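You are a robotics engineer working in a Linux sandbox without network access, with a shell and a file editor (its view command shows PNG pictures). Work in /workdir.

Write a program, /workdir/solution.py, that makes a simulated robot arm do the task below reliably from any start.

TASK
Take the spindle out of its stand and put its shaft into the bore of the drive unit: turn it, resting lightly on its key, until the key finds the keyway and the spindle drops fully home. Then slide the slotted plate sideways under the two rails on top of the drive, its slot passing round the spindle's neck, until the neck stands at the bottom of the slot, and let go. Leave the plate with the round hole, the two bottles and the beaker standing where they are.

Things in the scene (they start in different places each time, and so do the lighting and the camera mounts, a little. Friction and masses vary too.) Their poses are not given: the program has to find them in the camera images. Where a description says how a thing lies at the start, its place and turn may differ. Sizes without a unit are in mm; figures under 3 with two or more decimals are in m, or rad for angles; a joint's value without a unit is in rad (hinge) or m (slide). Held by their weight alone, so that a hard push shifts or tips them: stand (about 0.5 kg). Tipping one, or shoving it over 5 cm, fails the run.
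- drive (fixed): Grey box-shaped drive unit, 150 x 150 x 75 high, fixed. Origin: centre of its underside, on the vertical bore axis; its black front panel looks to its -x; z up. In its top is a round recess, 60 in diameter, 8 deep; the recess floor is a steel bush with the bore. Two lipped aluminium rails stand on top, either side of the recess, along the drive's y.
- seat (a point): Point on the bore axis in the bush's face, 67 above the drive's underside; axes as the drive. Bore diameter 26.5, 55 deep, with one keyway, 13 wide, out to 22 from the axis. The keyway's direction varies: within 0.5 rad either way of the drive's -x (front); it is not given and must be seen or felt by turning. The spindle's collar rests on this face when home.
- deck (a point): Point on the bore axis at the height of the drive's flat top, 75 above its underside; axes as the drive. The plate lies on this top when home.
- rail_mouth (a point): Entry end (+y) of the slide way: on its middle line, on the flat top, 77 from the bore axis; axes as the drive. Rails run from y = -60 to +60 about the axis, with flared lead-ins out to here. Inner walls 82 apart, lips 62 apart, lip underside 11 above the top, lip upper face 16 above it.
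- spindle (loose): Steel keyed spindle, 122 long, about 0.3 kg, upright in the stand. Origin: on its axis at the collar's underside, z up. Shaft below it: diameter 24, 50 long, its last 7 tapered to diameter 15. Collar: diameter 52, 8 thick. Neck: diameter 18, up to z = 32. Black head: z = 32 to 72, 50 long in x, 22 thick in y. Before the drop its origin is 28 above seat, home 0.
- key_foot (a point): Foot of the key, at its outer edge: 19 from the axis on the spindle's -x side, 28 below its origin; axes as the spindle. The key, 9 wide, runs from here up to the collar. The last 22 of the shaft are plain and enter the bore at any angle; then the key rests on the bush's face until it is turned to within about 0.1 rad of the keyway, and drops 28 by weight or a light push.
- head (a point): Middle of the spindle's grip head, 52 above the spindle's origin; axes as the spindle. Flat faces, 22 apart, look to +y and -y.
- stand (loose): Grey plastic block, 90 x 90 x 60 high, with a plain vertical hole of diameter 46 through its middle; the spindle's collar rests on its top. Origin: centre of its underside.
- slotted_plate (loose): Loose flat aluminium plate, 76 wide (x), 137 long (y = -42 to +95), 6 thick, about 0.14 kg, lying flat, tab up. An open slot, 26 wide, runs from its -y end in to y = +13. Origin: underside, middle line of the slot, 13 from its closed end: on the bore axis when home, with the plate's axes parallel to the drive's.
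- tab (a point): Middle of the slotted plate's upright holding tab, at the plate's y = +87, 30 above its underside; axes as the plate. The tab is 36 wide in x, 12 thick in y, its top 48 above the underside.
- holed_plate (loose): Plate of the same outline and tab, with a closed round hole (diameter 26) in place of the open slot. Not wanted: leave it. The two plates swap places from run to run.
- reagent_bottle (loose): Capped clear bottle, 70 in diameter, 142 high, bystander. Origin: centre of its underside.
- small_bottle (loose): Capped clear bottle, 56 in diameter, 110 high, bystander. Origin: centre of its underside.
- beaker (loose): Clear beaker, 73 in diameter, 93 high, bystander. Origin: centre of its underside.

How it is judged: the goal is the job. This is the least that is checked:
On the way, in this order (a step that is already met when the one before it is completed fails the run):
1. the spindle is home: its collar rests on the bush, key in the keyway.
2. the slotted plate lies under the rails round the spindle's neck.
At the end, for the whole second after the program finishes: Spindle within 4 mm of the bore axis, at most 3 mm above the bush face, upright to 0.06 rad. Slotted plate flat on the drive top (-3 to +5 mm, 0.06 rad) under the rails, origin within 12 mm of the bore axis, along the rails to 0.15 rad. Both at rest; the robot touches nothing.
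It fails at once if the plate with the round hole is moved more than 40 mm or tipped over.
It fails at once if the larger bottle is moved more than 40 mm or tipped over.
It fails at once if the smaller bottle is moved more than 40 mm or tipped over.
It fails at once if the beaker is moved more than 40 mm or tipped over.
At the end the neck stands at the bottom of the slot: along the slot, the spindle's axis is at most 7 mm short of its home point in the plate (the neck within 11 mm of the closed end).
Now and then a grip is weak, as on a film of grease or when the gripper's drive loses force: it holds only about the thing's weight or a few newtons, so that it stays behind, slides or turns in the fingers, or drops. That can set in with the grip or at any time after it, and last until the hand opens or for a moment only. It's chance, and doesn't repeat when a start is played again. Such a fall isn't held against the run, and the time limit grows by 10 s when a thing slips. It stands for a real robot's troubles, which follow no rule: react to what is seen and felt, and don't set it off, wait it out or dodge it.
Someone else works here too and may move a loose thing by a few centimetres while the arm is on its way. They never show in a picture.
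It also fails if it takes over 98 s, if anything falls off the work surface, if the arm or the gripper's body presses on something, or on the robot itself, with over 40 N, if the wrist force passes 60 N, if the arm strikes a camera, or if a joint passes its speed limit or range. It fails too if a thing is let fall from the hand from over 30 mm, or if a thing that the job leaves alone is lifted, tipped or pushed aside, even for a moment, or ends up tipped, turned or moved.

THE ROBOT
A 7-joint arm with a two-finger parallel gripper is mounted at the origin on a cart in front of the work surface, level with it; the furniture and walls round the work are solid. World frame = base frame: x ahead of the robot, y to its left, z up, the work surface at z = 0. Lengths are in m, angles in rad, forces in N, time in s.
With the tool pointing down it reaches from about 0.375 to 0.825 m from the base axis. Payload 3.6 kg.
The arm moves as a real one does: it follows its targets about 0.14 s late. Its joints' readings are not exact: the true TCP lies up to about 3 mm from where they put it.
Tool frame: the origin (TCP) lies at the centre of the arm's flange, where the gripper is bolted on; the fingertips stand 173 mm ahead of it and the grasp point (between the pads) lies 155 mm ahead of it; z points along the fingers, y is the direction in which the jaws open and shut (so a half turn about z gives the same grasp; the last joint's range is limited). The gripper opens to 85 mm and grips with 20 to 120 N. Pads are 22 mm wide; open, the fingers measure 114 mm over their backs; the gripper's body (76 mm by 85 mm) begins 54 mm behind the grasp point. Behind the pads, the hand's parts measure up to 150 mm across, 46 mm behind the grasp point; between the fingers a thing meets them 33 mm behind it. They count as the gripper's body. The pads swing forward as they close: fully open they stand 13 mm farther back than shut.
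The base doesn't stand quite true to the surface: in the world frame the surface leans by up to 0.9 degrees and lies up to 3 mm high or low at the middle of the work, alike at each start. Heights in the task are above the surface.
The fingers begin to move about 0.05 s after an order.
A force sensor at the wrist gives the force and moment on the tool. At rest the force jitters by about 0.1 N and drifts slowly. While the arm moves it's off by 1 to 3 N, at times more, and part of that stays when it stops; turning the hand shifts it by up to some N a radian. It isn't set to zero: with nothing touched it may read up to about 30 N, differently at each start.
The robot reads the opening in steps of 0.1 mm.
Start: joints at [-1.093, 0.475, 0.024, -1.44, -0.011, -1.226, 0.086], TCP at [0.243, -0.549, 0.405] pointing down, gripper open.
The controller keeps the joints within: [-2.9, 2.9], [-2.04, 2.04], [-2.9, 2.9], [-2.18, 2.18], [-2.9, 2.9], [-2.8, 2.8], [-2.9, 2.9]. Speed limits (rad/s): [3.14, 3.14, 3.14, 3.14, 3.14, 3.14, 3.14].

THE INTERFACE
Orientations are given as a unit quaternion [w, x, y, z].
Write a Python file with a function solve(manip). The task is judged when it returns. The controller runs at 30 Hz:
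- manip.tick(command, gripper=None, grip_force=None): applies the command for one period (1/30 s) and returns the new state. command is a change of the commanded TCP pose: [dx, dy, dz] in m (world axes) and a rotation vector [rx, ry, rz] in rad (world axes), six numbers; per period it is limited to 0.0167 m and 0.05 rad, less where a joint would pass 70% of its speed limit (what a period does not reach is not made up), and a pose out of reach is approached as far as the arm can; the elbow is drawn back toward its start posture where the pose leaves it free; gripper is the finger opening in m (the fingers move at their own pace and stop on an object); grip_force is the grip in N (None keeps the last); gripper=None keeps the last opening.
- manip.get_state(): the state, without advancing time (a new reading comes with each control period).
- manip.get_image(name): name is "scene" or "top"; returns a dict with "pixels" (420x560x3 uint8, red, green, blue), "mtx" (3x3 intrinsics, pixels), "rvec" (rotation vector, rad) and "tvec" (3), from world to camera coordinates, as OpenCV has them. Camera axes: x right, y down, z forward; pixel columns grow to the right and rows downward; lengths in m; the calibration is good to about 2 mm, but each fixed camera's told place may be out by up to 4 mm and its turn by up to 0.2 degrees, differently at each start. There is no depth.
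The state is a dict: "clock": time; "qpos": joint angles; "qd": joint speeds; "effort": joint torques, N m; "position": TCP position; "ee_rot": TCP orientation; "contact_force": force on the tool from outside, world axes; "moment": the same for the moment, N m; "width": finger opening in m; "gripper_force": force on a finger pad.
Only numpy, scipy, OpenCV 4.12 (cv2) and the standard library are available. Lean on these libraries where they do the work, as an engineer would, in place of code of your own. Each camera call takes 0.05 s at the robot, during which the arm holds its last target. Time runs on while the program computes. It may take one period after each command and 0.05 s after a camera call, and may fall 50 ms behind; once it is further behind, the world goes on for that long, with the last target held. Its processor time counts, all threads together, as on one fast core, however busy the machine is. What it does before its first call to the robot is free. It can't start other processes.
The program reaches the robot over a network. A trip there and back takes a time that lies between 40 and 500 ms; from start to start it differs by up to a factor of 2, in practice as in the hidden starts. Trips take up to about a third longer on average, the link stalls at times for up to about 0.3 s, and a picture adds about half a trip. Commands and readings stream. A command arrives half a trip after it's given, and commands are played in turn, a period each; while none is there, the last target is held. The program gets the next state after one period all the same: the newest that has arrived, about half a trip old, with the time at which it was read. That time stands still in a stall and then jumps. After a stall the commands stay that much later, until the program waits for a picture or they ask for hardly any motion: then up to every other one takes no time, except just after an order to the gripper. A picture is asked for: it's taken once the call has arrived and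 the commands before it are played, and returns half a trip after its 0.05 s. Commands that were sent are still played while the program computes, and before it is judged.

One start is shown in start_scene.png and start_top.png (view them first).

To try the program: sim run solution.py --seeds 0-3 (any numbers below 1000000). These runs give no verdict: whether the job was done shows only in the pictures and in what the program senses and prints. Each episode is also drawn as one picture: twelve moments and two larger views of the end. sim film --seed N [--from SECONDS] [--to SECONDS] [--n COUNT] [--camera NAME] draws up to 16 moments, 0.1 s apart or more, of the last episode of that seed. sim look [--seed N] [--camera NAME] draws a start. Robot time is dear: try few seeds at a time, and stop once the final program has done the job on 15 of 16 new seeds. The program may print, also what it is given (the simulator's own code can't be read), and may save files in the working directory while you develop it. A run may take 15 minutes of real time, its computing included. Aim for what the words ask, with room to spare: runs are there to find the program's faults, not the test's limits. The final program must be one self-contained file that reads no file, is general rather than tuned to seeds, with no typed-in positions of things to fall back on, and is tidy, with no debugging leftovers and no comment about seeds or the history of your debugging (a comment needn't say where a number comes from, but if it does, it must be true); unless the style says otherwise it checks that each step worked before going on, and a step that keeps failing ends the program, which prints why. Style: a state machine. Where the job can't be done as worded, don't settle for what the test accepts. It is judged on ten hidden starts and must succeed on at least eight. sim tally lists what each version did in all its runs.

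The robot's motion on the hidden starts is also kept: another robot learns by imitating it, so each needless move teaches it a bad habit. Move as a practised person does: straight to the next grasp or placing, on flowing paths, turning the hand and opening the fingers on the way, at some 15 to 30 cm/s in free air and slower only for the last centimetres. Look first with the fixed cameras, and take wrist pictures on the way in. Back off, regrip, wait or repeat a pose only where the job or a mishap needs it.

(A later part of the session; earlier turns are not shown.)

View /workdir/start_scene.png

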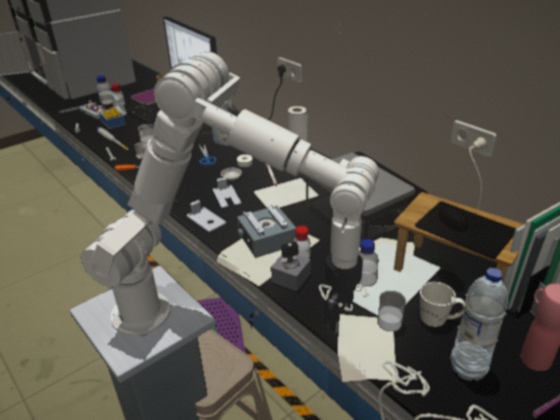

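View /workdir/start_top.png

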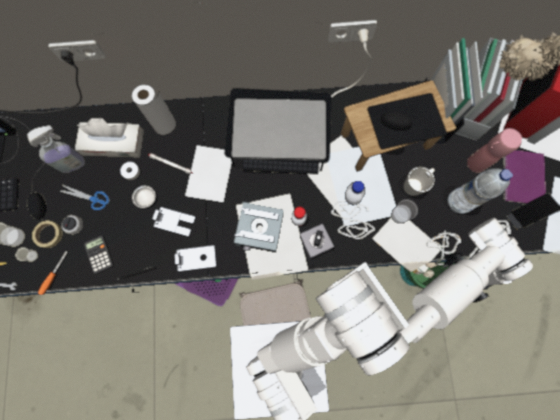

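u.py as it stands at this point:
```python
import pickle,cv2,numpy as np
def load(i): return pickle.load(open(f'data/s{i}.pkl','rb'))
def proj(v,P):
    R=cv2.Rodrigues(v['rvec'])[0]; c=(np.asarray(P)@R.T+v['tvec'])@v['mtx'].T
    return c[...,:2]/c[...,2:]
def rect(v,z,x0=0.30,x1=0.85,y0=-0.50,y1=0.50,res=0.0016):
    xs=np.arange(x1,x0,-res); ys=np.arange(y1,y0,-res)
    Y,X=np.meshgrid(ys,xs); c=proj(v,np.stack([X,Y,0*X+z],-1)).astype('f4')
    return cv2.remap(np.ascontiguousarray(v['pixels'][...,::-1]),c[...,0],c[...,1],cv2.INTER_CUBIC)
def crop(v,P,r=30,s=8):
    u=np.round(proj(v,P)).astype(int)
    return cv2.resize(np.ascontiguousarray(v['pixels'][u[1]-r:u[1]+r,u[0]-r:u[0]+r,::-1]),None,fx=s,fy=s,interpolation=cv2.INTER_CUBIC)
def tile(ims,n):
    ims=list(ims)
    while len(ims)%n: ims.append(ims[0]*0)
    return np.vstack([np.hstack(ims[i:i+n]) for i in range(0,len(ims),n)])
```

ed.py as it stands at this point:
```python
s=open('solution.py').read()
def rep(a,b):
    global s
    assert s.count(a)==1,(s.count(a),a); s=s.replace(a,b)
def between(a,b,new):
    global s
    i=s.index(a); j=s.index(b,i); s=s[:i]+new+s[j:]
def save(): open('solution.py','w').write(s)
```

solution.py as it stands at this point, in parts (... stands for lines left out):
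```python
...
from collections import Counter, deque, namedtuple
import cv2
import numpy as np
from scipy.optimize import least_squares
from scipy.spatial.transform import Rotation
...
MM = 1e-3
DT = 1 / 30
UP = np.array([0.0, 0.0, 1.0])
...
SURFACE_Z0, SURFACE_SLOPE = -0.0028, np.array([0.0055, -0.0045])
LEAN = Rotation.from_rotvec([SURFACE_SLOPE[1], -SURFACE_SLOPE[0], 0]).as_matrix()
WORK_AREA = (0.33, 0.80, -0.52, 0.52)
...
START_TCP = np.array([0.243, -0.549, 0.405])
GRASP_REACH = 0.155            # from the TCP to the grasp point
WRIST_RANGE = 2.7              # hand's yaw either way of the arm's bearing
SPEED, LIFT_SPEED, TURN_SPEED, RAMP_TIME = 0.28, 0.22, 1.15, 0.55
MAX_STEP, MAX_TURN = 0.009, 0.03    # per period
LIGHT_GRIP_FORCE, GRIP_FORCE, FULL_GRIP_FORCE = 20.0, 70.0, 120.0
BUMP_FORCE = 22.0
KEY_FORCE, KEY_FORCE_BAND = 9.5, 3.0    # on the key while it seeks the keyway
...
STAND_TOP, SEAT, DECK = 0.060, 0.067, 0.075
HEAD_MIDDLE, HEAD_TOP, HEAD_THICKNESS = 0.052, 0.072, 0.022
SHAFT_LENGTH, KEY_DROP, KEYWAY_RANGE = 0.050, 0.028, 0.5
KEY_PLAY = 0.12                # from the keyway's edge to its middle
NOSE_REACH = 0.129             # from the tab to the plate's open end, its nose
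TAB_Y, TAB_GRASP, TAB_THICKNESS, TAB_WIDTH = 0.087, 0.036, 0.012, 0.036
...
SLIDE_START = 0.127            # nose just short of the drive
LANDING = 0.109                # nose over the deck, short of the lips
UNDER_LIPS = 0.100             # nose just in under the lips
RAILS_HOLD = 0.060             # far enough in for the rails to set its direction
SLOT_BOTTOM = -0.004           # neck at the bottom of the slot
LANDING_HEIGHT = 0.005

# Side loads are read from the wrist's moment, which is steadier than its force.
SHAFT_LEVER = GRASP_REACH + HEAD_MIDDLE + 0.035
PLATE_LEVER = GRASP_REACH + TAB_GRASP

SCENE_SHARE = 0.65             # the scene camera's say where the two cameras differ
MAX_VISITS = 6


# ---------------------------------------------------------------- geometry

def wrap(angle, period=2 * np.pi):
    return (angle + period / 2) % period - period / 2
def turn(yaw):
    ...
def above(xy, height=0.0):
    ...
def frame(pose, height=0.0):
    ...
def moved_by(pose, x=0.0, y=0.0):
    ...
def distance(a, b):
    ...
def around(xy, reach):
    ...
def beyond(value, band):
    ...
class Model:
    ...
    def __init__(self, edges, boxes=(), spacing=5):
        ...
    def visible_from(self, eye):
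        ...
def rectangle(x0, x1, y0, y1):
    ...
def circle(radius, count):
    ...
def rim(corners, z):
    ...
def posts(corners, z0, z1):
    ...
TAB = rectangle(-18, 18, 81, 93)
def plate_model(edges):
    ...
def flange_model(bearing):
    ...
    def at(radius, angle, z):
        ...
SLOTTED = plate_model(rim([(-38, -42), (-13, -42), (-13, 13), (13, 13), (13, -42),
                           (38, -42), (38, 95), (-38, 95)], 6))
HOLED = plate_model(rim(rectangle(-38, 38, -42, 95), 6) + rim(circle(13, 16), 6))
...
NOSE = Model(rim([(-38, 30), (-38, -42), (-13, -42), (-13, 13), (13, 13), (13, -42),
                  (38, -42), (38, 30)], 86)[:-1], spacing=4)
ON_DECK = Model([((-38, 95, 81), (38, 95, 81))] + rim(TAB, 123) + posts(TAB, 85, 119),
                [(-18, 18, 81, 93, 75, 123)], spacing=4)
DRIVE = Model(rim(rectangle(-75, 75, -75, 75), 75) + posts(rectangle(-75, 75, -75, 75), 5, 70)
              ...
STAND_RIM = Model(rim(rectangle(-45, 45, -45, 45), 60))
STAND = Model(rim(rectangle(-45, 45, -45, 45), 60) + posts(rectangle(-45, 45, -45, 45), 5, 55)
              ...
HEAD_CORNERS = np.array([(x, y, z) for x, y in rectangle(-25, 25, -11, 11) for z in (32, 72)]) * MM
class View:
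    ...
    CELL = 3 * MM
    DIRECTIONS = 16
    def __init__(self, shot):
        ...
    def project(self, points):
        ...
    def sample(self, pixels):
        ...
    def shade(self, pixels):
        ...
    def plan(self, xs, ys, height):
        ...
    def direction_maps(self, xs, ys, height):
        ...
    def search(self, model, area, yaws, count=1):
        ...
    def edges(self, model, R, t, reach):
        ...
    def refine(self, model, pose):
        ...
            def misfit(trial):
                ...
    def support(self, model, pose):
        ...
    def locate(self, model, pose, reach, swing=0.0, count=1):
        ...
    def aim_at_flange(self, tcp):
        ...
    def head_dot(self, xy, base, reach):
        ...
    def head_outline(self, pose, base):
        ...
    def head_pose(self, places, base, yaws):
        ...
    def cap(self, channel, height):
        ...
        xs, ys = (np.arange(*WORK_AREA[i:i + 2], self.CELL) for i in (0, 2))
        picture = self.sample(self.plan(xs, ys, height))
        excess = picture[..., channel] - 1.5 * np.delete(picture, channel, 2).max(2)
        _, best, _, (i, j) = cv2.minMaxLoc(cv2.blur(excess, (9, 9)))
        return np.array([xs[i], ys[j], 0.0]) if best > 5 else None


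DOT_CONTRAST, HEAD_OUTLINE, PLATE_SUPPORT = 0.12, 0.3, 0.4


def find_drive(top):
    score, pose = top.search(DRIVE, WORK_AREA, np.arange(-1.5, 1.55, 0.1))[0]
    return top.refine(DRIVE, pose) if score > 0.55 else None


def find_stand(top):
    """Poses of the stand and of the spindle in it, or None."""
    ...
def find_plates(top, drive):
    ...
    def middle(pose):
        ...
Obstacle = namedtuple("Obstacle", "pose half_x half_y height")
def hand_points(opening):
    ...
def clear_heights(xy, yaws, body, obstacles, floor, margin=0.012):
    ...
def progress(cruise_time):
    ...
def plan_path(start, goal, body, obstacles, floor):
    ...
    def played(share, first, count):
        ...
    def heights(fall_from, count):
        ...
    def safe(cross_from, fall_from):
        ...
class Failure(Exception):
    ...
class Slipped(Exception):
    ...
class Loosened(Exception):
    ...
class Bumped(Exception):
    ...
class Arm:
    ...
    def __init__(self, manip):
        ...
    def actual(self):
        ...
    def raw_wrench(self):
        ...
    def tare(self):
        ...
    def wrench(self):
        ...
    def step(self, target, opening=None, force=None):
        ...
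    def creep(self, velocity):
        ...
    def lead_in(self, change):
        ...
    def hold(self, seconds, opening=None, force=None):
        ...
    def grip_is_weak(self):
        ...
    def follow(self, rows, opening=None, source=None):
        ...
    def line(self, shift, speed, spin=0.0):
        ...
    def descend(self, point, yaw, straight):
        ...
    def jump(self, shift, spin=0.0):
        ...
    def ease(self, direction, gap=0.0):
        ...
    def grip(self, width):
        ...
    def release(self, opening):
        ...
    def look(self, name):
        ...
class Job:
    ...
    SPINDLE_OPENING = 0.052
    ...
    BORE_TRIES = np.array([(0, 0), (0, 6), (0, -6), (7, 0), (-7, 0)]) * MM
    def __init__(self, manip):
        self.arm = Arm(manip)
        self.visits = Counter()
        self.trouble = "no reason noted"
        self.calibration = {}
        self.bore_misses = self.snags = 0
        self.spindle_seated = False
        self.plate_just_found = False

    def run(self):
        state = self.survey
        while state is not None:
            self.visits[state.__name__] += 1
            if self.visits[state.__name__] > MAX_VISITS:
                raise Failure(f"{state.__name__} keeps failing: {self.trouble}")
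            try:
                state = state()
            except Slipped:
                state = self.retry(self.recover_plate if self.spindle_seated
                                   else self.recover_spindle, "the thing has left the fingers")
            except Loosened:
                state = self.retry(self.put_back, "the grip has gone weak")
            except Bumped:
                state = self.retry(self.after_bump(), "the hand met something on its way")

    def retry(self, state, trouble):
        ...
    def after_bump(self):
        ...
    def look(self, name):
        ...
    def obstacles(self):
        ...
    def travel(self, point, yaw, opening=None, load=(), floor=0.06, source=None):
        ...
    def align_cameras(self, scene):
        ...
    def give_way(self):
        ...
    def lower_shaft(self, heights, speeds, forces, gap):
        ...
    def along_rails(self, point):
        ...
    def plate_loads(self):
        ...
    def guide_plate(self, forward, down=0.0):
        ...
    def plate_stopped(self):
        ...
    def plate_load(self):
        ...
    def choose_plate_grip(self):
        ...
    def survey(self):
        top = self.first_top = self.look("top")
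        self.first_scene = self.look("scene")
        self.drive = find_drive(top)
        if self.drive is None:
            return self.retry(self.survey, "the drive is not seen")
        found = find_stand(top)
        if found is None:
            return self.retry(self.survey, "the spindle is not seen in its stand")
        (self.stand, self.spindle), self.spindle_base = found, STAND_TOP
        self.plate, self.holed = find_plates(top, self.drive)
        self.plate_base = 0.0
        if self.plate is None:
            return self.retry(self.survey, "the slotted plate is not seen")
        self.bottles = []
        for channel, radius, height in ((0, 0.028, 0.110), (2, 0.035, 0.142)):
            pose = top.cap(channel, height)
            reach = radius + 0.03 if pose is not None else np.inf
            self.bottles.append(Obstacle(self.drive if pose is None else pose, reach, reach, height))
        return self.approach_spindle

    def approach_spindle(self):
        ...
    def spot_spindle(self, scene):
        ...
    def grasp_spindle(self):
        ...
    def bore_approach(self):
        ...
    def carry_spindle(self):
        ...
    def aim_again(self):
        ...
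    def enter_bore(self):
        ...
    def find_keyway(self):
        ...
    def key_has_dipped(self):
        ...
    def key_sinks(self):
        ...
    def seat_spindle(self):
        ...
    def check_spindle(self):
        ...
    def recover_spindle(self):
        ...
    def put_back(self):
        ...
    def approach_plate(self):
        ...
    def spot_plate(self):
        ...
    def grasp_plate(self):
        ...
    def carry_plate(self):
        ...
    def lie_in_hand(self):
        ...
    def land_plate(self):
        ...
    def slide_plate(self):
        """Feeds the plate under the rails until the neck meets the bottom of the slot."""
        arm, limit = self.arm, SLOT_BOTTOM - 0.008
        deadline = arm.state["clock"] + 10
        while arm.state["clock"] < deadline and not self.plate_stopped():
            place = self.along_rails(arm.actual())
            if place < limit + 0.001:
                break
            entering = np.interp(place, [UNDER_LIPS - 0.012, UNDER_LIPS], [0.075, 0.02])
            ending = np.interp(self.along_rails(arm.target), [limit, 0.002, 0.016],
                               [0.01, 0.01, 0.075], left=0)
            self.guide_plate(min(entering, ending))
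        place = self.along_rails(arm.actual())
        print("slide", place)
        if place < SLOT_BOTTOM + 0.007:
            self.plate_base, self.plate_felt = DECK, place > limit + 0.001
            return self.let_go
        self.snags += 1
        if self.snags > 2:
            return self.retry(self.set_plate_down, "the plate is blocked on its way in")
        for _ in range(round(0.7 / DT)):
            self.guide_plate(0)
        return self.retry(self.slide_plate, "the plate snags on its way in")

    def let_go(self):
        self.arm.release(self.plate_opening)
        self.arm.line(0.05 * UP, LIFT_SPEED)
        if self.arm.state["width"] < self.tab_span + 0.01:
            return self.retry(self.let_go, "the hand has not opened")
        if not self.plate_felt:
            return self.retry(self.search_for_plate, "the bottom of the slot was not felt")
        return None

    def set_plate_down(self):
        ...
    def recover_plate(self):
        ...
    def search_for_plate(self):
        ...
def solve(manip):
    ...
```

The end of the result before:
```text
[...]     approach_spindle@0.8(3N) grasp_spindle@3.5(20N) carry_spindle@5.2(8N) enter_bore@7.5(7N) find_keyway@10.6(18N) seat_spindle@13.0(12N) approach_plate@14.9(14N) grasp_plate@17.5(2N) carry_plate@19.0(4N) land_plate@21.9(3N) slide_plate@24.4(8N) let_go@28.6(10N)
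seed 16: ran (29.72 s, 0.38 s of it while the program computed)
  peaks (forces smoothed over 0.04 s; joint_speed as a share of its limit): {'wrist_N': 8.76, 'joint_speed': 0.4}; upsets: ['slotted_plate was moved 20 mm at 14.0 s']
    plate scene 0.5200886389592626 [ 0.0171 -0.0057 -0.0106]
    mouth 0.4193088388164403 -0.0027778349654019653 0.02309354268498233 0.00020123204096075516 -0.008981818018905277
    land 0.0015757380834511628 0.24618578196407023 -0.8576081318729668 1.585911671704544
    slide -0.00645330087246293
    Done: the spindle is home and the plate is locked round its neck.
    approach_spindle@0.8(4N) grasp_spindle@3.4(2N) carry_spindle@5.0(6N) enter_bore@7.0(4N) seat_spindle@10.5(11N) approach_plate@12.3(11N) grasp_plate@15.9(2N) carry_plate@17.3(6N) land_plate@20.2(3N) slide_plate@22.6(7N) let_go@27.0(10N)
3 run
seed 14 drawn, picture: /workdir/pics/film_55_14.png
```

```bash
cd /workdir && python - <<'EOF'
from u import *
ims=[]
for i in range(18):
    d=load(i); v=d['top'] if isinstance(d,dict) else d[0]
    ims.append(rect(v,0.03,0.30,0.80,-0.58,0.5,0.0022))
cv2.imwrite('v.png',tile(ims,3))
EOF
```

View /workdir/v.png

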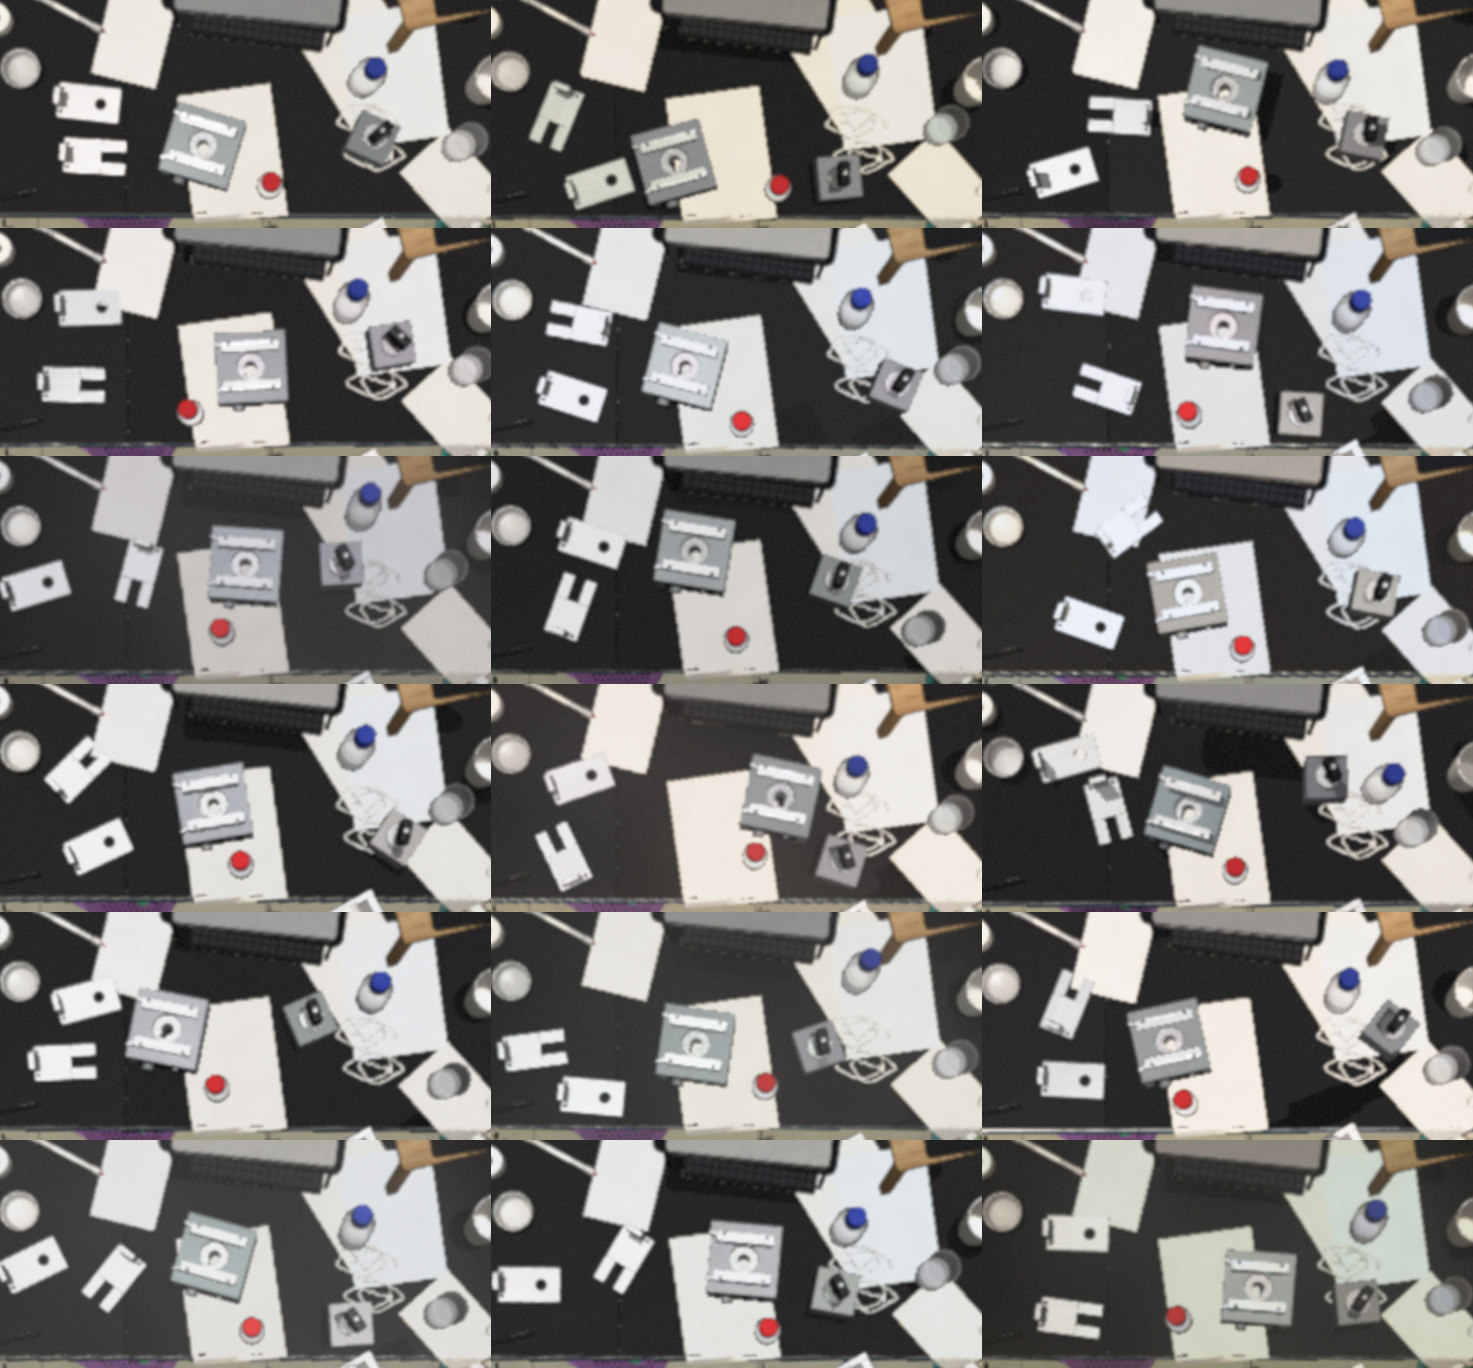

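```bash
cd /workdir && python - <<'EOF'
import ed,re
from ed import rep,between,save
ed.s=re.sub(r'\n *print\(["\'](key|plate|mouth|land|slide|deck)["\'].*','',ed.s)
between("        self.calibration = {}\n","    def run(self)","""        self.first_top = self.first_scene = None
        self.calibration = {}
        # What is known of the scene: poses, and the heights the loose parts rest at.
        self.drive = self.stand = self.spindle = self.plate = self.holed = None
        self.spindle_base, self.plate_base = STAND_TOP, 0.0
        self.plate_in_scene = self.plate_on_bench = None
        self.bottles = []
        # How the load is held: the grasp point's height over its origin, and the grip on the tab.
        self.hang = self.plate_grip = self.tab_span = self.plate_opening = None
        # How far the job has come.
        self.sweep = self.key_height = None
        self.bore_misses = self.snags = 0
        self.spindle_seated = self.plate_just_found = self.slot_bottom_felt = False

""")
ed.s=ed.s.replace("self.plate_felt","self.slot_bottom_felt")
rep("(self.stand, self.spindle), self.spindle_base = found, STAND_TOP","self.stand, self.spindle = found")
rep("""        self.plate_base = 0.0
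        if self.plate is None:""","""        if self.plate is None:""")
rep("""        self.bottles = []
        for channel""","""        # A bottle that isn't seen may stand anywhere.
        for channel""")
rep("DOT_CONTRAST, HEAD_OUTLINE, PLATE_SUPPORT = 0.12, 0.3, 0.4\n\n\n","")
rep("SCENE_SHARE = 0.65 ","# Least scores at which the head's dot, its outline and the plate count as seen.\nDOT_CONTRAST, HEAD_OUTLINE, PLATE_SUPPORT = 0.12, 0.3, 0.4\nSCENE_SHARE = 0.65 ")
rep("MAX_VISITS = 6","MAX_VISITS = 6                 # to any one state")
save()
EOF
awk 'length>105{print FILENAME": "FNR": "length}' solution.py; grep -n "print" solution.py; python -m pyflakes solution.py 2>&1 | head; python - <<'EOF'
import re
s=open('/workdir/solution.py').read()
for n in set(re.findall(r'\b[A-Z][A-Z_0-9]{2,}\b',s))|set(re.findall(r'def (\w+)',s))|set(re.findall(r'self\.(\w+)',s)):
    if len(re.findall(r'\b'+n+r'\b',s))<2: print('once',n)
EOF
sed -n '/^class Job/,$p' solution.py
```

```text
solution.py: 725: 106
634:        print(f"{self.arm.state['clock']:.1f} s: {trouble}; going to {state.__name__}")
1094:        print("Done: the spindle is home and the plate is locked round its neck.")
1096:        print(f"Stopped: {reason}")
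once BORDER_REPLICATE
once INTER_CUBIC
once solve
class Job:
    """The state machine: each state is a method that returns the next state."""

    SPINDLE_OPENING = 0.052
    # Aims tried for the bore, in the hand's axes.
    BORE_TRIES = np.array([(0, 0), (0, 6), (0, -6), (7, 0), (-7, 0)]) * MM

    def __init__(self, manip):
        self.arm = Arm(manip)
        self.visits = Counter()
        self.trouble = "no reason noted"
        self.first_top = self.first_scene = None
        self.calibration = {}
        # What is known of the scene: poses, and the heights the loose parts rest at.
        self.drive = self.stand = self.spindle = self.plate = self.holed = None
        self.spindle_base, self.plate_base = STAND_TOP, 0.0
        self.plate_in_scene = self.plate_on_bench = None
        self.bottles = []
        # How the load is held: the grasp point's height over its origin, and the grip on the tab.
        self.hang = self.plate_grip = self.tab_span = self.plate_opening = None
        # How far the job has come.
        self.sweep = self.key_height = None
        self.bore_misses = self.snags = 0
        self.spindle_seated = self.plate_just_found = self.slot_bottom_felt = False

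    def run(self):
        state = self.survey
        while state is not None:
            self.visits[state.__name__] += 1
            if self.visits[state.__name__] > MAX_VISITS:
                raise Failure(f"{state.__name__} keeps failing: {self.trouble}")
            try:
                state = state()
            except Slipped:
                state = self.retry(self.recover_plate if self.spindle_seated
                                   else self.recover_spindle, "the thing has left the fingers")
            except Loosened:
                state = self.retry(self.put_back, "the grip has gone weak")
            except Bumped:
                state = self.retry(self.after_bump(), "the hand met something on its way")

    def retry(self, state, trouble):
        self.trouble = trouble
        print(f"{self.arm.state['clock']:.1f} s: {trouble}; going to {state.__name__}")
        return state

    def after_bump(self):
        if self.arm.held_width:
            return self.set_plate_down if self.spindle_seated else self.carry_spindle
        return self.approach_plate if self.spindle_seated else self.approach_spindle

    # Helpers shared by the states.

    def look(self, name):
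        view = self.arm.look(name)
        view.R, view.eye = self.calibration.get(name, (view.R, view.eye))
        return view

    def obstacles(self):
        things = [Obstacle(self.drive, 0.077, 0.077, 0.091),
                  Obstacle(self.stand, 0.045, 0.045, STAND_TOP), *self.bottles]
        if self.holed is not None:
            things.append(Obstacle(moved_by(self.holed, y=TAB_Y), 0.018, 0.006, 0.048))
        if self.spindle_seated or not self.arm.held_width:
            things.append(Obstacle(self.spindle, 0.026, 0.026, self.spindle_base + HEAD_TOP))
        return things

    def travel(self, point, yaw, opening=None, load=(), floor=0.06, source=None):
        body = np.vstack([hand_points(opening or self.arm.state["width"]), *load])
        rows = plan_path(self.arm.target, np.array([*point, yaw]), body, self.obstacles(), floor)
        self.arm.follow(rows, opening, source)
        self.arm.tare()

    def align_cameras(self, scene):
        """Ties the scene camera to the arm by the flange, then both cameras by the drive."""
        top, first = self.first_top, self.first_scene
        scene.aim_at_flange(self.arm.state["position"])
        first.R = scene.R
        gap = (first.locate(DRIVE, self.drive, 0.018)[1] - self.drive) * [1, 1, 0]
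        if np.linalg.norm(gap) > 0.02:
            raise Failure("the two cameras disagree about the drive")
        scene.eye = first.eye = first.eye - (1 - SCENE_SHARE) * gap
        self.calibration = {"scene": (scene.R, scene.eye),
                            "top": (top.R, top.eye + SCENE_SHARE * gap)}
        for pose in (self.drive, self.stand, self.spindle, self.plate):
            pose += SCENE_SHARE * gap
        self.plate_in_scene = first.locate(SLOTTED, self.plate, 0.009)[1]

    def give_way(self):
        """Velocity (x, y, yaw) that relieves the side load on a shaft in the bore."""
        mx, my, mz = self.arm.wrench()[3:]
        side_force = np.array([-my, mx]) / SHAFT_LEVER
        return (*np.clip(0.35 * MM * beyond(side_force, 1.2), -0.005, 0.005),
                0.2 * beyond(mz, 0.15))

    def lower_shaft(self, heights, speeds, forces, gap):
        """Lowers the spindle, speed and stopping force set by height; True on a stop."""
        arm = self.arm
        deadline = arm.state["clock"] + 8
        while arm.state["clock"] < deadline:
            wrench, z = arm.wrench(), arm.actual()[2]
            side_load = np.linalg.norm(wrench[3:5]) / SHAFT_LEVER
            if wrench[2] > min(np.interp(z, heights, forces) + 0.8 * beyond(side_load, 2), 15):
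                arm.ease(UP, gap)
                return True
            if z < heights[0] + 0.001:
                return False
            vx, vy, spin = self.give_way()
            speed = np.interp(arm.target[2], heights, speeds, left=0)
            arm.creep([vx, vy, -speed, spin])
        return False

    def along_rails(self, point):
        """Place of the held plate's origin along the rails for a grasp point."""
        axes, origin = frame(self.drive, DECK)
        return (point[:3] - origin) @ axes[:, 1] - TAB_Y

    def plate_loads(self):
        """Forces on the plate's nose: sideways, against the feed, and upward."""
        force, moment = self.arm.wrench().reshape(2, 3) @ frame(self.drive)[0]
        return -moment[1] / PLATE_LEVER, moment[0] / PLATE_LEVER, force[2]

    def guide_plate(self, forward, down=0.0):
        """One period of feed, the nose giving way to the rails.

        A tab gripped by its flats can only be off to the side; gripped by its
        narrow sides it can only be turned.
        """
        side, _, lift = self.plate_loads()
        give = np.clip(0.8 * MM * beyond(side, 0.6), -0.008, 0.008)
        sideways, spin = (give, 0) if self.tab_span == TAB_THICKNESS else (0, give / NOSE_REACH)
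        if self.along_rails(self.arm.actual()) < RAILS_HOLD:
            sideways, spin = 0.5 * give, 0.1 * beyond(self.arm.wrench()[5], 0.2)
        rise = np.clip(0.3 * MM * beyond(lift, 3), -0.004, 0.004) - down
        self.arm.creep([*(frame(self.drive)[0] @ [sideways, -forward / (1 + abs(side) / 3), rise]), spin])

    def plate_stopped(self):
        """True if the plate is pushed against something, and then eases off."""
        side, against, _ = self.plate_loads()
        way_back = frame(self.drive)[0][:, 1]
        stopped = against > 3 + 1.5 * abs(side) or self.arm.wrench()[:3] @ way_back > 14
        if stopped:
            self.arm.ease(way_back, 0.001)
        return stopped

    def plate_load(self):
        """Points of the held plate about the grasp point."""
        points = SLOTTED.points[::3] * [1, 1, 0] - [0, TAB_Y, TAB_GRASP]
        return [points @ turn(-self.plate_grip).T]

    def choose_plate_grip(self):
        """Picks the hand's turn against the plate: across the tab's flats if it can."""
        tab = moved_by(self.plate, y=TAB_Y)
        self.plate[2] = tab[2] = self.drive[2] + wrap(self.plate[2] - self.drive[2])
        stops = [tab, moved_by(self.drive, y=SLIDE_START + TAB_Y), moved_by(self.drive, y=TAB_Y)]
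        options = []
        for quarter in range(-3, 4):
            grip, width = quarter * np.pi / 2, TAB_WIDTH if quarter % 2 else TAB_THICKNESS
            if all(abs(yaw + grip - np.arctan2(y, x)) < WRIST_RANGE for x, y, yaw in stops):
                lowest = clear_heights(tab[None, :2], tab[2:] + grip, hand_points(width + 0.026),
                                       self.obstacles(), 0.0, margin=0.004)[0]
                cramped = max(0, lowest - above(tab, self.plate_base + TAB_GRASP)[2])
                cost = abs(tab[2] + grip - self.arm.target[3]) + 4 * (quarter % 2) + 1000 * cramped
                options.append((cost, grip, width))
        if not options:
            raise Failure("no grip on the plate's tab is within the wrist's range")
        _, self.plate_grip, self.tab_span = min(options)
        self.plate_opening = self.tab_span + 0.026

    # The spindle.

    def survey(self):
        top = self.first_top = self.look("top")
        self.first_scene = self.look("scene")
        self.drive = find_drive(top)
        if self.drive is None:
            return self.retry(self.survey, "the drive is not seen")
        found = find_stand(top)
        if found is None:
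            return self.retry(self.survey, "the spindle is not seen in its stand")
        self.stand, self.spindle = found
        self.plate, self.holed = find_plates(top, self.drive)
        if self.plate is None:
            return self.retry(self.survey, "the slotted plate is not seen")
        # A bottle that isn't seen may stand anywhere.
        for channel, radius, height in ((0, 0.028, 0.110), (2, 0.035, 0.142)):
            pose = top.cap(channel, height)
            reach = radius + 0.03 if pose is not None else np.inf
            self.bottles.append(Obstacle(self.drive if pose is None else pose, reach, reach, height))
        return self.approach_spindle

    def approach_spindle(self):
        """Goes over the spindle and looks whether it still stands there."""
        self.travel(above(self.spindle, self.spindle_base + HEAD_TOP + 0.060), self.spindle[2],
                    self.SPINDLE_OPENING)
        if not self.calibration:
            self.arm.hold(0.3)    # the flange must be still to be sighted
            scene = self.look("scene")
            self.align_cameras(scene)
        else:
            scene = self.look("scene")
        before = self.spindle.copy()
        if not self.spot_spindle(scene):
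            raise Failure("the spindle stands neither in its stand nor in the bore")
        if self.spindle_seated:
            return self.approach_plate
        return self.grasp_spindle if distance(before, self.spindle) < 0.08 else self.approach_spindle

    def spot_spindle(self, scene):
        """Looks for the spindle in the bore and in the stand, and notes where it is."""
        if self.visits["carry_spindle"]:
            places = self.drive[:2] + np.array([(0, 0), *circle(3, 6), *circle(6, 6)]) * MM
            yaws = self.drive[2] + np.arange(-0.75, 0.8, 0.25)
            on_key = scene.head_pose(places, SEAT + KEY_DROP, yaws)[0]
            home = scene.head_pose(places[:7], SEAT, yaws)[0]
            if max(on_key, home) > HEAD_OUTLINE:
                self.spindle_seated = home > on_key
                self.spindle_base = SEAT if self.spindle_seated else SEAT + KEY_DROP
                self.spindle[:2] = self.drive[:2]
                return True
        if self.spindle_base != STAND_TOP:
            self.spindle[:2], self.spindle_base = self.stand[:2], STAND_TOP
        support, stand = scene.locate(STAND, self.stand, 0.07, swing=0.4, count=3)
        change = stand - self.stand
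        here, there = (scene.head_dot(self.spindle + d, STAND_TOP, 0.006)[0] for d in (0, change))
        untouched = not self.visits["carry_spindle"]
        if distance(stand, self.stand) < 0.008 or here > max(there, DOT_CONTRAST):
            return here > DOT_CONTRAST or untouched
        self.stand, self.spindle = stand, self.spindle + change
        return there > DOT_CONTRAST or (untouched and support > 0.35)

    def grasp_spindle(self):
        arm = self.arm
        arm.descend(above(self.spindle, self.spindle_base + HEAD_MIDDLE), self.spindle[2], 0.045)
        if not arm.grip(HEAD_THICKNESS):
            arm.release(self.SPINDLE_OPENING)
            return self.retry(self.approach_spindle, "no firm grip on the spindle's head")
        self.hang = arm.actual()[2] - above(self.spindle, self.spindle_base)[2]
        return self.carry_spindle

    def bore_approach(self):
        """Grasp point and yaw with the tip over the bore, the key at one end of its range."""
        self.sweep = 1 if self.arm.target[3] < self.drive[2] else -1
        pose = self.drive - [0, 0, self.sweep * (KEYWAY_RANGE - 0.05)]
        aim = moved_by(pose, *self.BORE_TRIES[self.bore_misses % len(self.BORE_TRIES)])
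        return above(aim, SEAT + SHAFT_LENGTH + self.hang + 0.006), pose[2]

    def carry_spindle(self):
        shaft = [(x * MM, y * MM, -self.hang - SHAFT_LENGTH) for x, y in circle(19, 8)]
        self.travel(*self.bore_approach(), load=shaft, source=self.arm.grasp)
        return self.enter_bore

    def aim_again(self):
        """Lifts the tip off the bush and moves it to the next aim."""
        arm = self.arm
        self.bore_misses += 1
        point, yaw = self.bore_approach()
        arm.line(max(0.004, point[2] - arm.target[2]) * UP, 0.06)
        arm.line((point - arm.target[:3]) * [1, 1, 0], 0.03, yaw - arm.target[3])
        return self.enter_bore

    def enter_bore(self):
        """Lowers the shaft, slowly where its tip or its key may meet the bush."""
        arm = self.arm
        arm.lead_in(np.array([0, 0, -0.0035, 0]))
        home = above(self.drive, SEAT + self.hang)[2]
        key, tip = home + KEY_DROP, home + SHAFT_LENGTH
        # A spindle that may have slid in the fingers can touch at any height.
        brisk = 0.006 if arm.grip_was_weak else 0.02
        stopped = self.lower_shaft([key - 0.003, key + 0.0005, key + 0.004, tip - 0.006, tip - 0.002],
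                                   [0.003, 0.003, brisk, brisk, 0.009], [2.5, 2.5, 3.5, 3.5, 3.5],
                                   gap=0.0012)
        if stopped and arm.actual()[2] > tip - 0.005:
            return self.retry(self.aim_again, "the shaft stands beside the bore")
        self.key_height = arm.actual()[2] if stopped else key
        return self.find_keyway if stopped else self.seat_spindle

    def find_keyway(self):
        """Turns the spindle, resting lightly on its key, until the key sinks in."""
        arm = self.arm
        deadline = arm.state["clock"] + 14
        while arm.state["clock"] < deadline:
            push, twist = arm.wrench()[[2, 5]]
            arm.zero[5] += 0.06 * twist    # the reading drifts as the hand turns
            caught = abs(twist) > 0.5 or arm.state["width"] > HEAD_THICKNESS + 0.002
            if caught or push < (4 if self.key_has_dipped() else 1.5):
                # The command has run on past the place where this was felt.
                lead = self.sweep * (arm.target[3] - arm.actual()[3])
                arm.jump(0 * UP, -self.sweep * max(0, lead + (KEY_PLAY if caught else -KEY_PLAY)))
                if self.key_sinks():
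                    return self.seat_spindle
                if caught:
                    return self.retry(self.check_spindle, "the key is caught but does not sink")
            if self.sweep * (arm.target[3] - self.drive[2]) > KEYWAY_RANGE + 0.15:
                self.sweep = -self.sweep
            vx, vy, _ = self.give_way()
            arm.creep([vx, vy, 0.3 * MM * beyond(push - KEY_FORCE, KEY_FORCE_BAND), 0.42 * self.sweep])
        return self.retry(self.aim_again, "the key finds no keyway")

    def key_has_dipped(self):
        return self.arm.actual()[2] < self.key_height - 0.0006

    def key_sinks(self):
        """Lowers the spindle without turning it; True if the key passes the bush's face."""
        speed = 0.003
        if self.key_has_dipped():
            self.arm.ease(UP)
            speed = 0.007
        return not self.lower_shaft([self.key_height - 0.003], [speed], [3], gap=0.0012)

    def seat_spindle(self):
        """Lowers the spindle until its collar rests on the bush, and lets go."""
        arm = self.arm
        home = self.key_height - KEY_DROP
        stopped = self.lower_shaft([home - 0.004, home - 0.0008, home + 0.0002, home + 0.005],
                                   [0.003, 0.0012, 0.0012, 0.03], [2.5, 2.5, 2.5, 7], gap=0.002)
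        x, y, z, yaw = arm.actual()
        if stopped and z > home + 0.0035 and self.visits["seat_spindle"] == 1:
            return self.retry(self.find_keyway, "the spindle sticks on its way down")
        if not stopped or z > home + 0.0035:
            return self.retry(self.check_spindle, "the collar was not felt on the bush")
        self.spindle, self.spindle_base = np.array([x, y, yaw]), SEAT
        # Across the head's flats the spindle is centred in the hand, so the bore was felt there.
        across = turn(yaw)[:, 1]
        error = across * ((self.spindle - self.drive) @ across)
        self.drive, self.plate = self.drive + error, self.plate + error
        self.calibration["top"][1][:] += error
        arm.release(HEAD_THICKNESS + 0.02)
        self.spindle_seated = True
        return self.approach_plate

    def check_spindle(self):
        """Leaves the spindle standing in the bore, to see from above how deep it is in."""
        self.arm.release(self.SPINDLE_OPENING)
        self.spindle = np.array([*self.drive[:2], self.arm.actual()[3]])
        self.spindle_base = SEAT + KEY_DROP
        return self.approach_spindle

    def recover_spindle(self):
        """Goes to where a spindle that slipped may be standing."""
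        if distance(self.arm.target, self.drive) < 0.03:
            return self.check_spindle
        self.arm.release(self.SPINDLE_OPENING)
        return self.approach_spindle

    def put_back(self):
        """Returns the load to where it was taken and opens the hand for a new grip."""
        arm = self.arm
        way = arm.grasp - arm.target
        if distance(arm.grasp, arm.target) > 2 * MM or abs(way[3]) > 0.02:
            arm.line(way[:3] * [1, 1, 0], SPEED, way[3])
        arm.step(arm.target, 0.0, LIGHT_GRIP_FORCE)
        while arm.target[2] > arm.grasp[2] and arm.wrench()[2] < 12:
            arm.creep([0, 0, -np.interp(arm.target[2] - arm.grasp[2], [0, 0.04], [0.025, 0.08]), 0])
        arm.release(self.plate_opening if self.spindle_seated else self.SPINDLE_OPENING)
        return self.approach_plate if self.spindle_seated else self.grasp_spindle

    # The plate.

    def approach_plate(self):
        """Goes over the plate's tab and looks whether it still lies there."""
        self.choose_plate_grip()
        tab, grip = moved_by(self.plate, y=TAB_Y), self.plate_grip
        self.travel(above(tab, self.plate_base + TAB_GRASP + 0.065), tab[2] + grip, self.plate_opening)
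        if self.plate_base == 0 and not self.spot_plate() and not self.plate_just_found:
            return self.retry(self.search_for_plate, "the plate is not seen where it was")
        self.choose_plate_grip()
        return self.grasp_plate if self.plate_grip == grip else self.approach_plate

    def spot_plate(self):
        """Follows the plate by how its fit has changed, in whichever camera shows it well."""
        for name, before in (("scene", self.plate_in_scene), ("top", self.plate)):
            support, pose = self.look(name).locate(SLOTTED, before, 0.06, swing=0.2, count=3)
            change = pose - before
            if support > PLATE_SUPPORT:
                if distance(pose, before) > 0.006 or abs(change[2]) > 0.1:
                    self.plate, self.plate_in_scene = self.plate + change, self.plate_in_scene + change
                return True
        return False

    def grasp_plate(self):
        arm = self.arm
        tab, self.plate_just_found = moved_by(self.plate, y=TAB_Y), False
        arm.descend(above(tab, self.plate_base + TAB_GRASP), tab[2] + self.plate_grip, 0.04)
        if not arm.grip(self.tab_span):
            arm.release(self.plate_opening)
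            return self.retry(self.approach_plate, "no firm grip on the plate's tab")
        self.hang = arm.actual()[2] - above(tab, self.plate_base)[2]
        if self.plate_base == DECK:
            arm.jump(0.002 * UP)
            self.snags = 0
            return self.slide_plate
        self.plate_on_bench = self.plate
        return self.carry_plate

    def carry_plate(self):
        start = moved_by(self.drive, y=SLIDE_START + TAB_Y)
        self.travel(above(start, DECK + LANDING_HEIGHT + self.hang), self.drive[2] + self.plate_grip,
                    load=self.plate_load(), floor=0.055, source=self.arm.grasp)
        return self.land_plate

    def lie_in_hand(self):
        """Change of the target that lines the held plate up with the rails, by the top picture."""
        self.arm.hold(0.2)
        top = self.look("top")
        x, y, _, yaw = self.arm.actual()
        expected = moved_by(np.array([x, y, yaw - self.plate_grip]), y=-TAB_Y)
        support, seen = top.locate(NOSE, expected, 0.009, swing=0.1)
        axis = turn(self.drive[2])[:, 0]
        aside, askew = (moved_by(seen, y=TAB_Y) - [x, y, 0]) @ axis, seen[2] - expected[2]
        return -np.array([*(aside * axis), askew]) if support > 0.45 else np.zeros(4)

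    def land_plate(self):
        """Brings the plate's nose between the lead-ins and down until it touches the deck."""
        arm = self.arm
        arm.lead_in(self.lie_in_hand() - [*(0.007 * frame(self.drive)[0][:, 1]), 0])
        lowest = arm.target[2] - LANDING_HEIGHT - 0.008
        deadline = arm.state["clock"] + 6
        while arm.target[2] > lowest and arm.state["clock"] < deadline and not self.plate_stopped():
            _, against, lift = self.plate_loads()
            if against < -0.8 or lift > 3.5:
                arm.ease(UP, 0.002)
                self.snags = 0
                return self.slide_plate
            if self.along_rails(arm.target) > LANDING:
                self.guide_plate(0.025)
            else:
                self.guide_plate(0, down=0.007)
        return self.retry(self.set_plate_down, "the plate's nose does not come onto the deck")

    def slide_plate(self):
        """Feeds the plate under the rails until the neck meets the bottom of the slot."""
        arm, limit = self.arm, SLOT_BOTTOM - 0.008
        deadline = arm.state["clock"] + 10
        while arm.state["clock"] < deadline and not self.plate_stopped():
            place = self.along_rails(arm.actual())
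            if place < limit + 0.001:
                break
            entering = np.interp(place, [UNDER_LIPS - 0.012, UNDER_LIPS], [0.075, 0.02])
            ending = np.interp(self.along_rails(arm.target), [limit, 0.002, 0.016],
                               [0.01, 0.01, 0.075], left=0)
            self.guide_plate(min(entering, ending))
        place = self.along_rails(arm.actual())
        if place < SLOT_BOTTOM + 0.007:
            self.plate_base, self.slot_bottom_felt = DECK, place > limit + 0.001
            return self.let_go
        self.snags += 1
        if self.snags > 2:
            return self.retry(self.set_plate_down, "the plate is blocked on its way in")
        for _ in range(round(0.7 / DT)):
            self.guide_plate(0)
        return self.retry(self.slide_plate, "the plate snags on its way in")

    def let_go(self):
        self.arm.release(self.plate_opening)
        self.arm.line(0.05 * UP, LIFT_SPEED)
        if self.arm.state["width"] < self.tab_span + 0.01:
            return self.retry(self.let_go, "the hand has not opened")
        if not self.slot_bottom_felt:
            return self.retry(self.search_for_plate, "the bottom of the slot was not felt")
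        return None

    def set_plate_down(self):
        """Takes a plate that sits badly in the hand back to its place on the bench."""
        arm = self.arm
        way_out = max(0.01, SLIDE_START - self.along_rails(arm.target))
        arm.line(way_out * frame(self.drive)[0][:, 1], 0.06)
        self.plate, self.plate_base = self.plate_on_bench, 0.0
        tab = moved_by(self.plate, y=TAB_Y)
        arm.grasp = np.array([*above(tab, self.hang), tab[2] + self.plate_grip])
        self.travel(arm.grasp[:3] + 0.04 * UP, arm.grasp[3], load=self.plate_load(), floor=0.055)
        return self.put_back

    def recover_plate(self):
        """Looks where a plate that slipped has ended up."""
        self.arm.release(self.plate_opening)
        if distance(self.arm.target, moved_by(self.plate, y=TAB_Y)) < 0.06:
            return self.approach_plate
        return self.search_for_plate

    def search_for_plate(self):
        """Takes the arm out of the top camera's way and searches for the plate afresh."""
        self.travel(above(self.drive[:2] - [0.05, 0.20], 0.22), 0.0, floor=DECK + 0.060)
        top, scene = self.look("top"), self.look("scene")
        self.plate, self.plate_base = find_plates(top, self.drive)[0], 0.0
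        if self.plate is not None:
            self.plate_in_scene = scene.locate(SLOTTED, self.plate, 0.009)[1]
            self.plate_just_found = True
            return self.approach_plate
        poses = {y: moved_by(self.drive, y=y) for y in np.arange(-0.010, UNDER_LIPS, 0.002)}
        support, place = max((top.support(ON_DECK, pose) + scene.support(ON_DECK, pose), y)
                             for y, pose in poses.items())
        if support < 0.55:
            raise Failure("the plate lies flat neither on the bench nor under the rails")
        if place < SLOT_BOTTOM + 0.005:
            return None
        self.plate, self.plate_base = moved_by(self.drive, y=place), DECK
        return self.approach_plate


def solve(manip):
    try:
        Job(manip).run()
        print("Done: the spindle is home and the plate is locked round its neck.")
    except Failure as reason:
        print(f"Stopped: {reason}")
```

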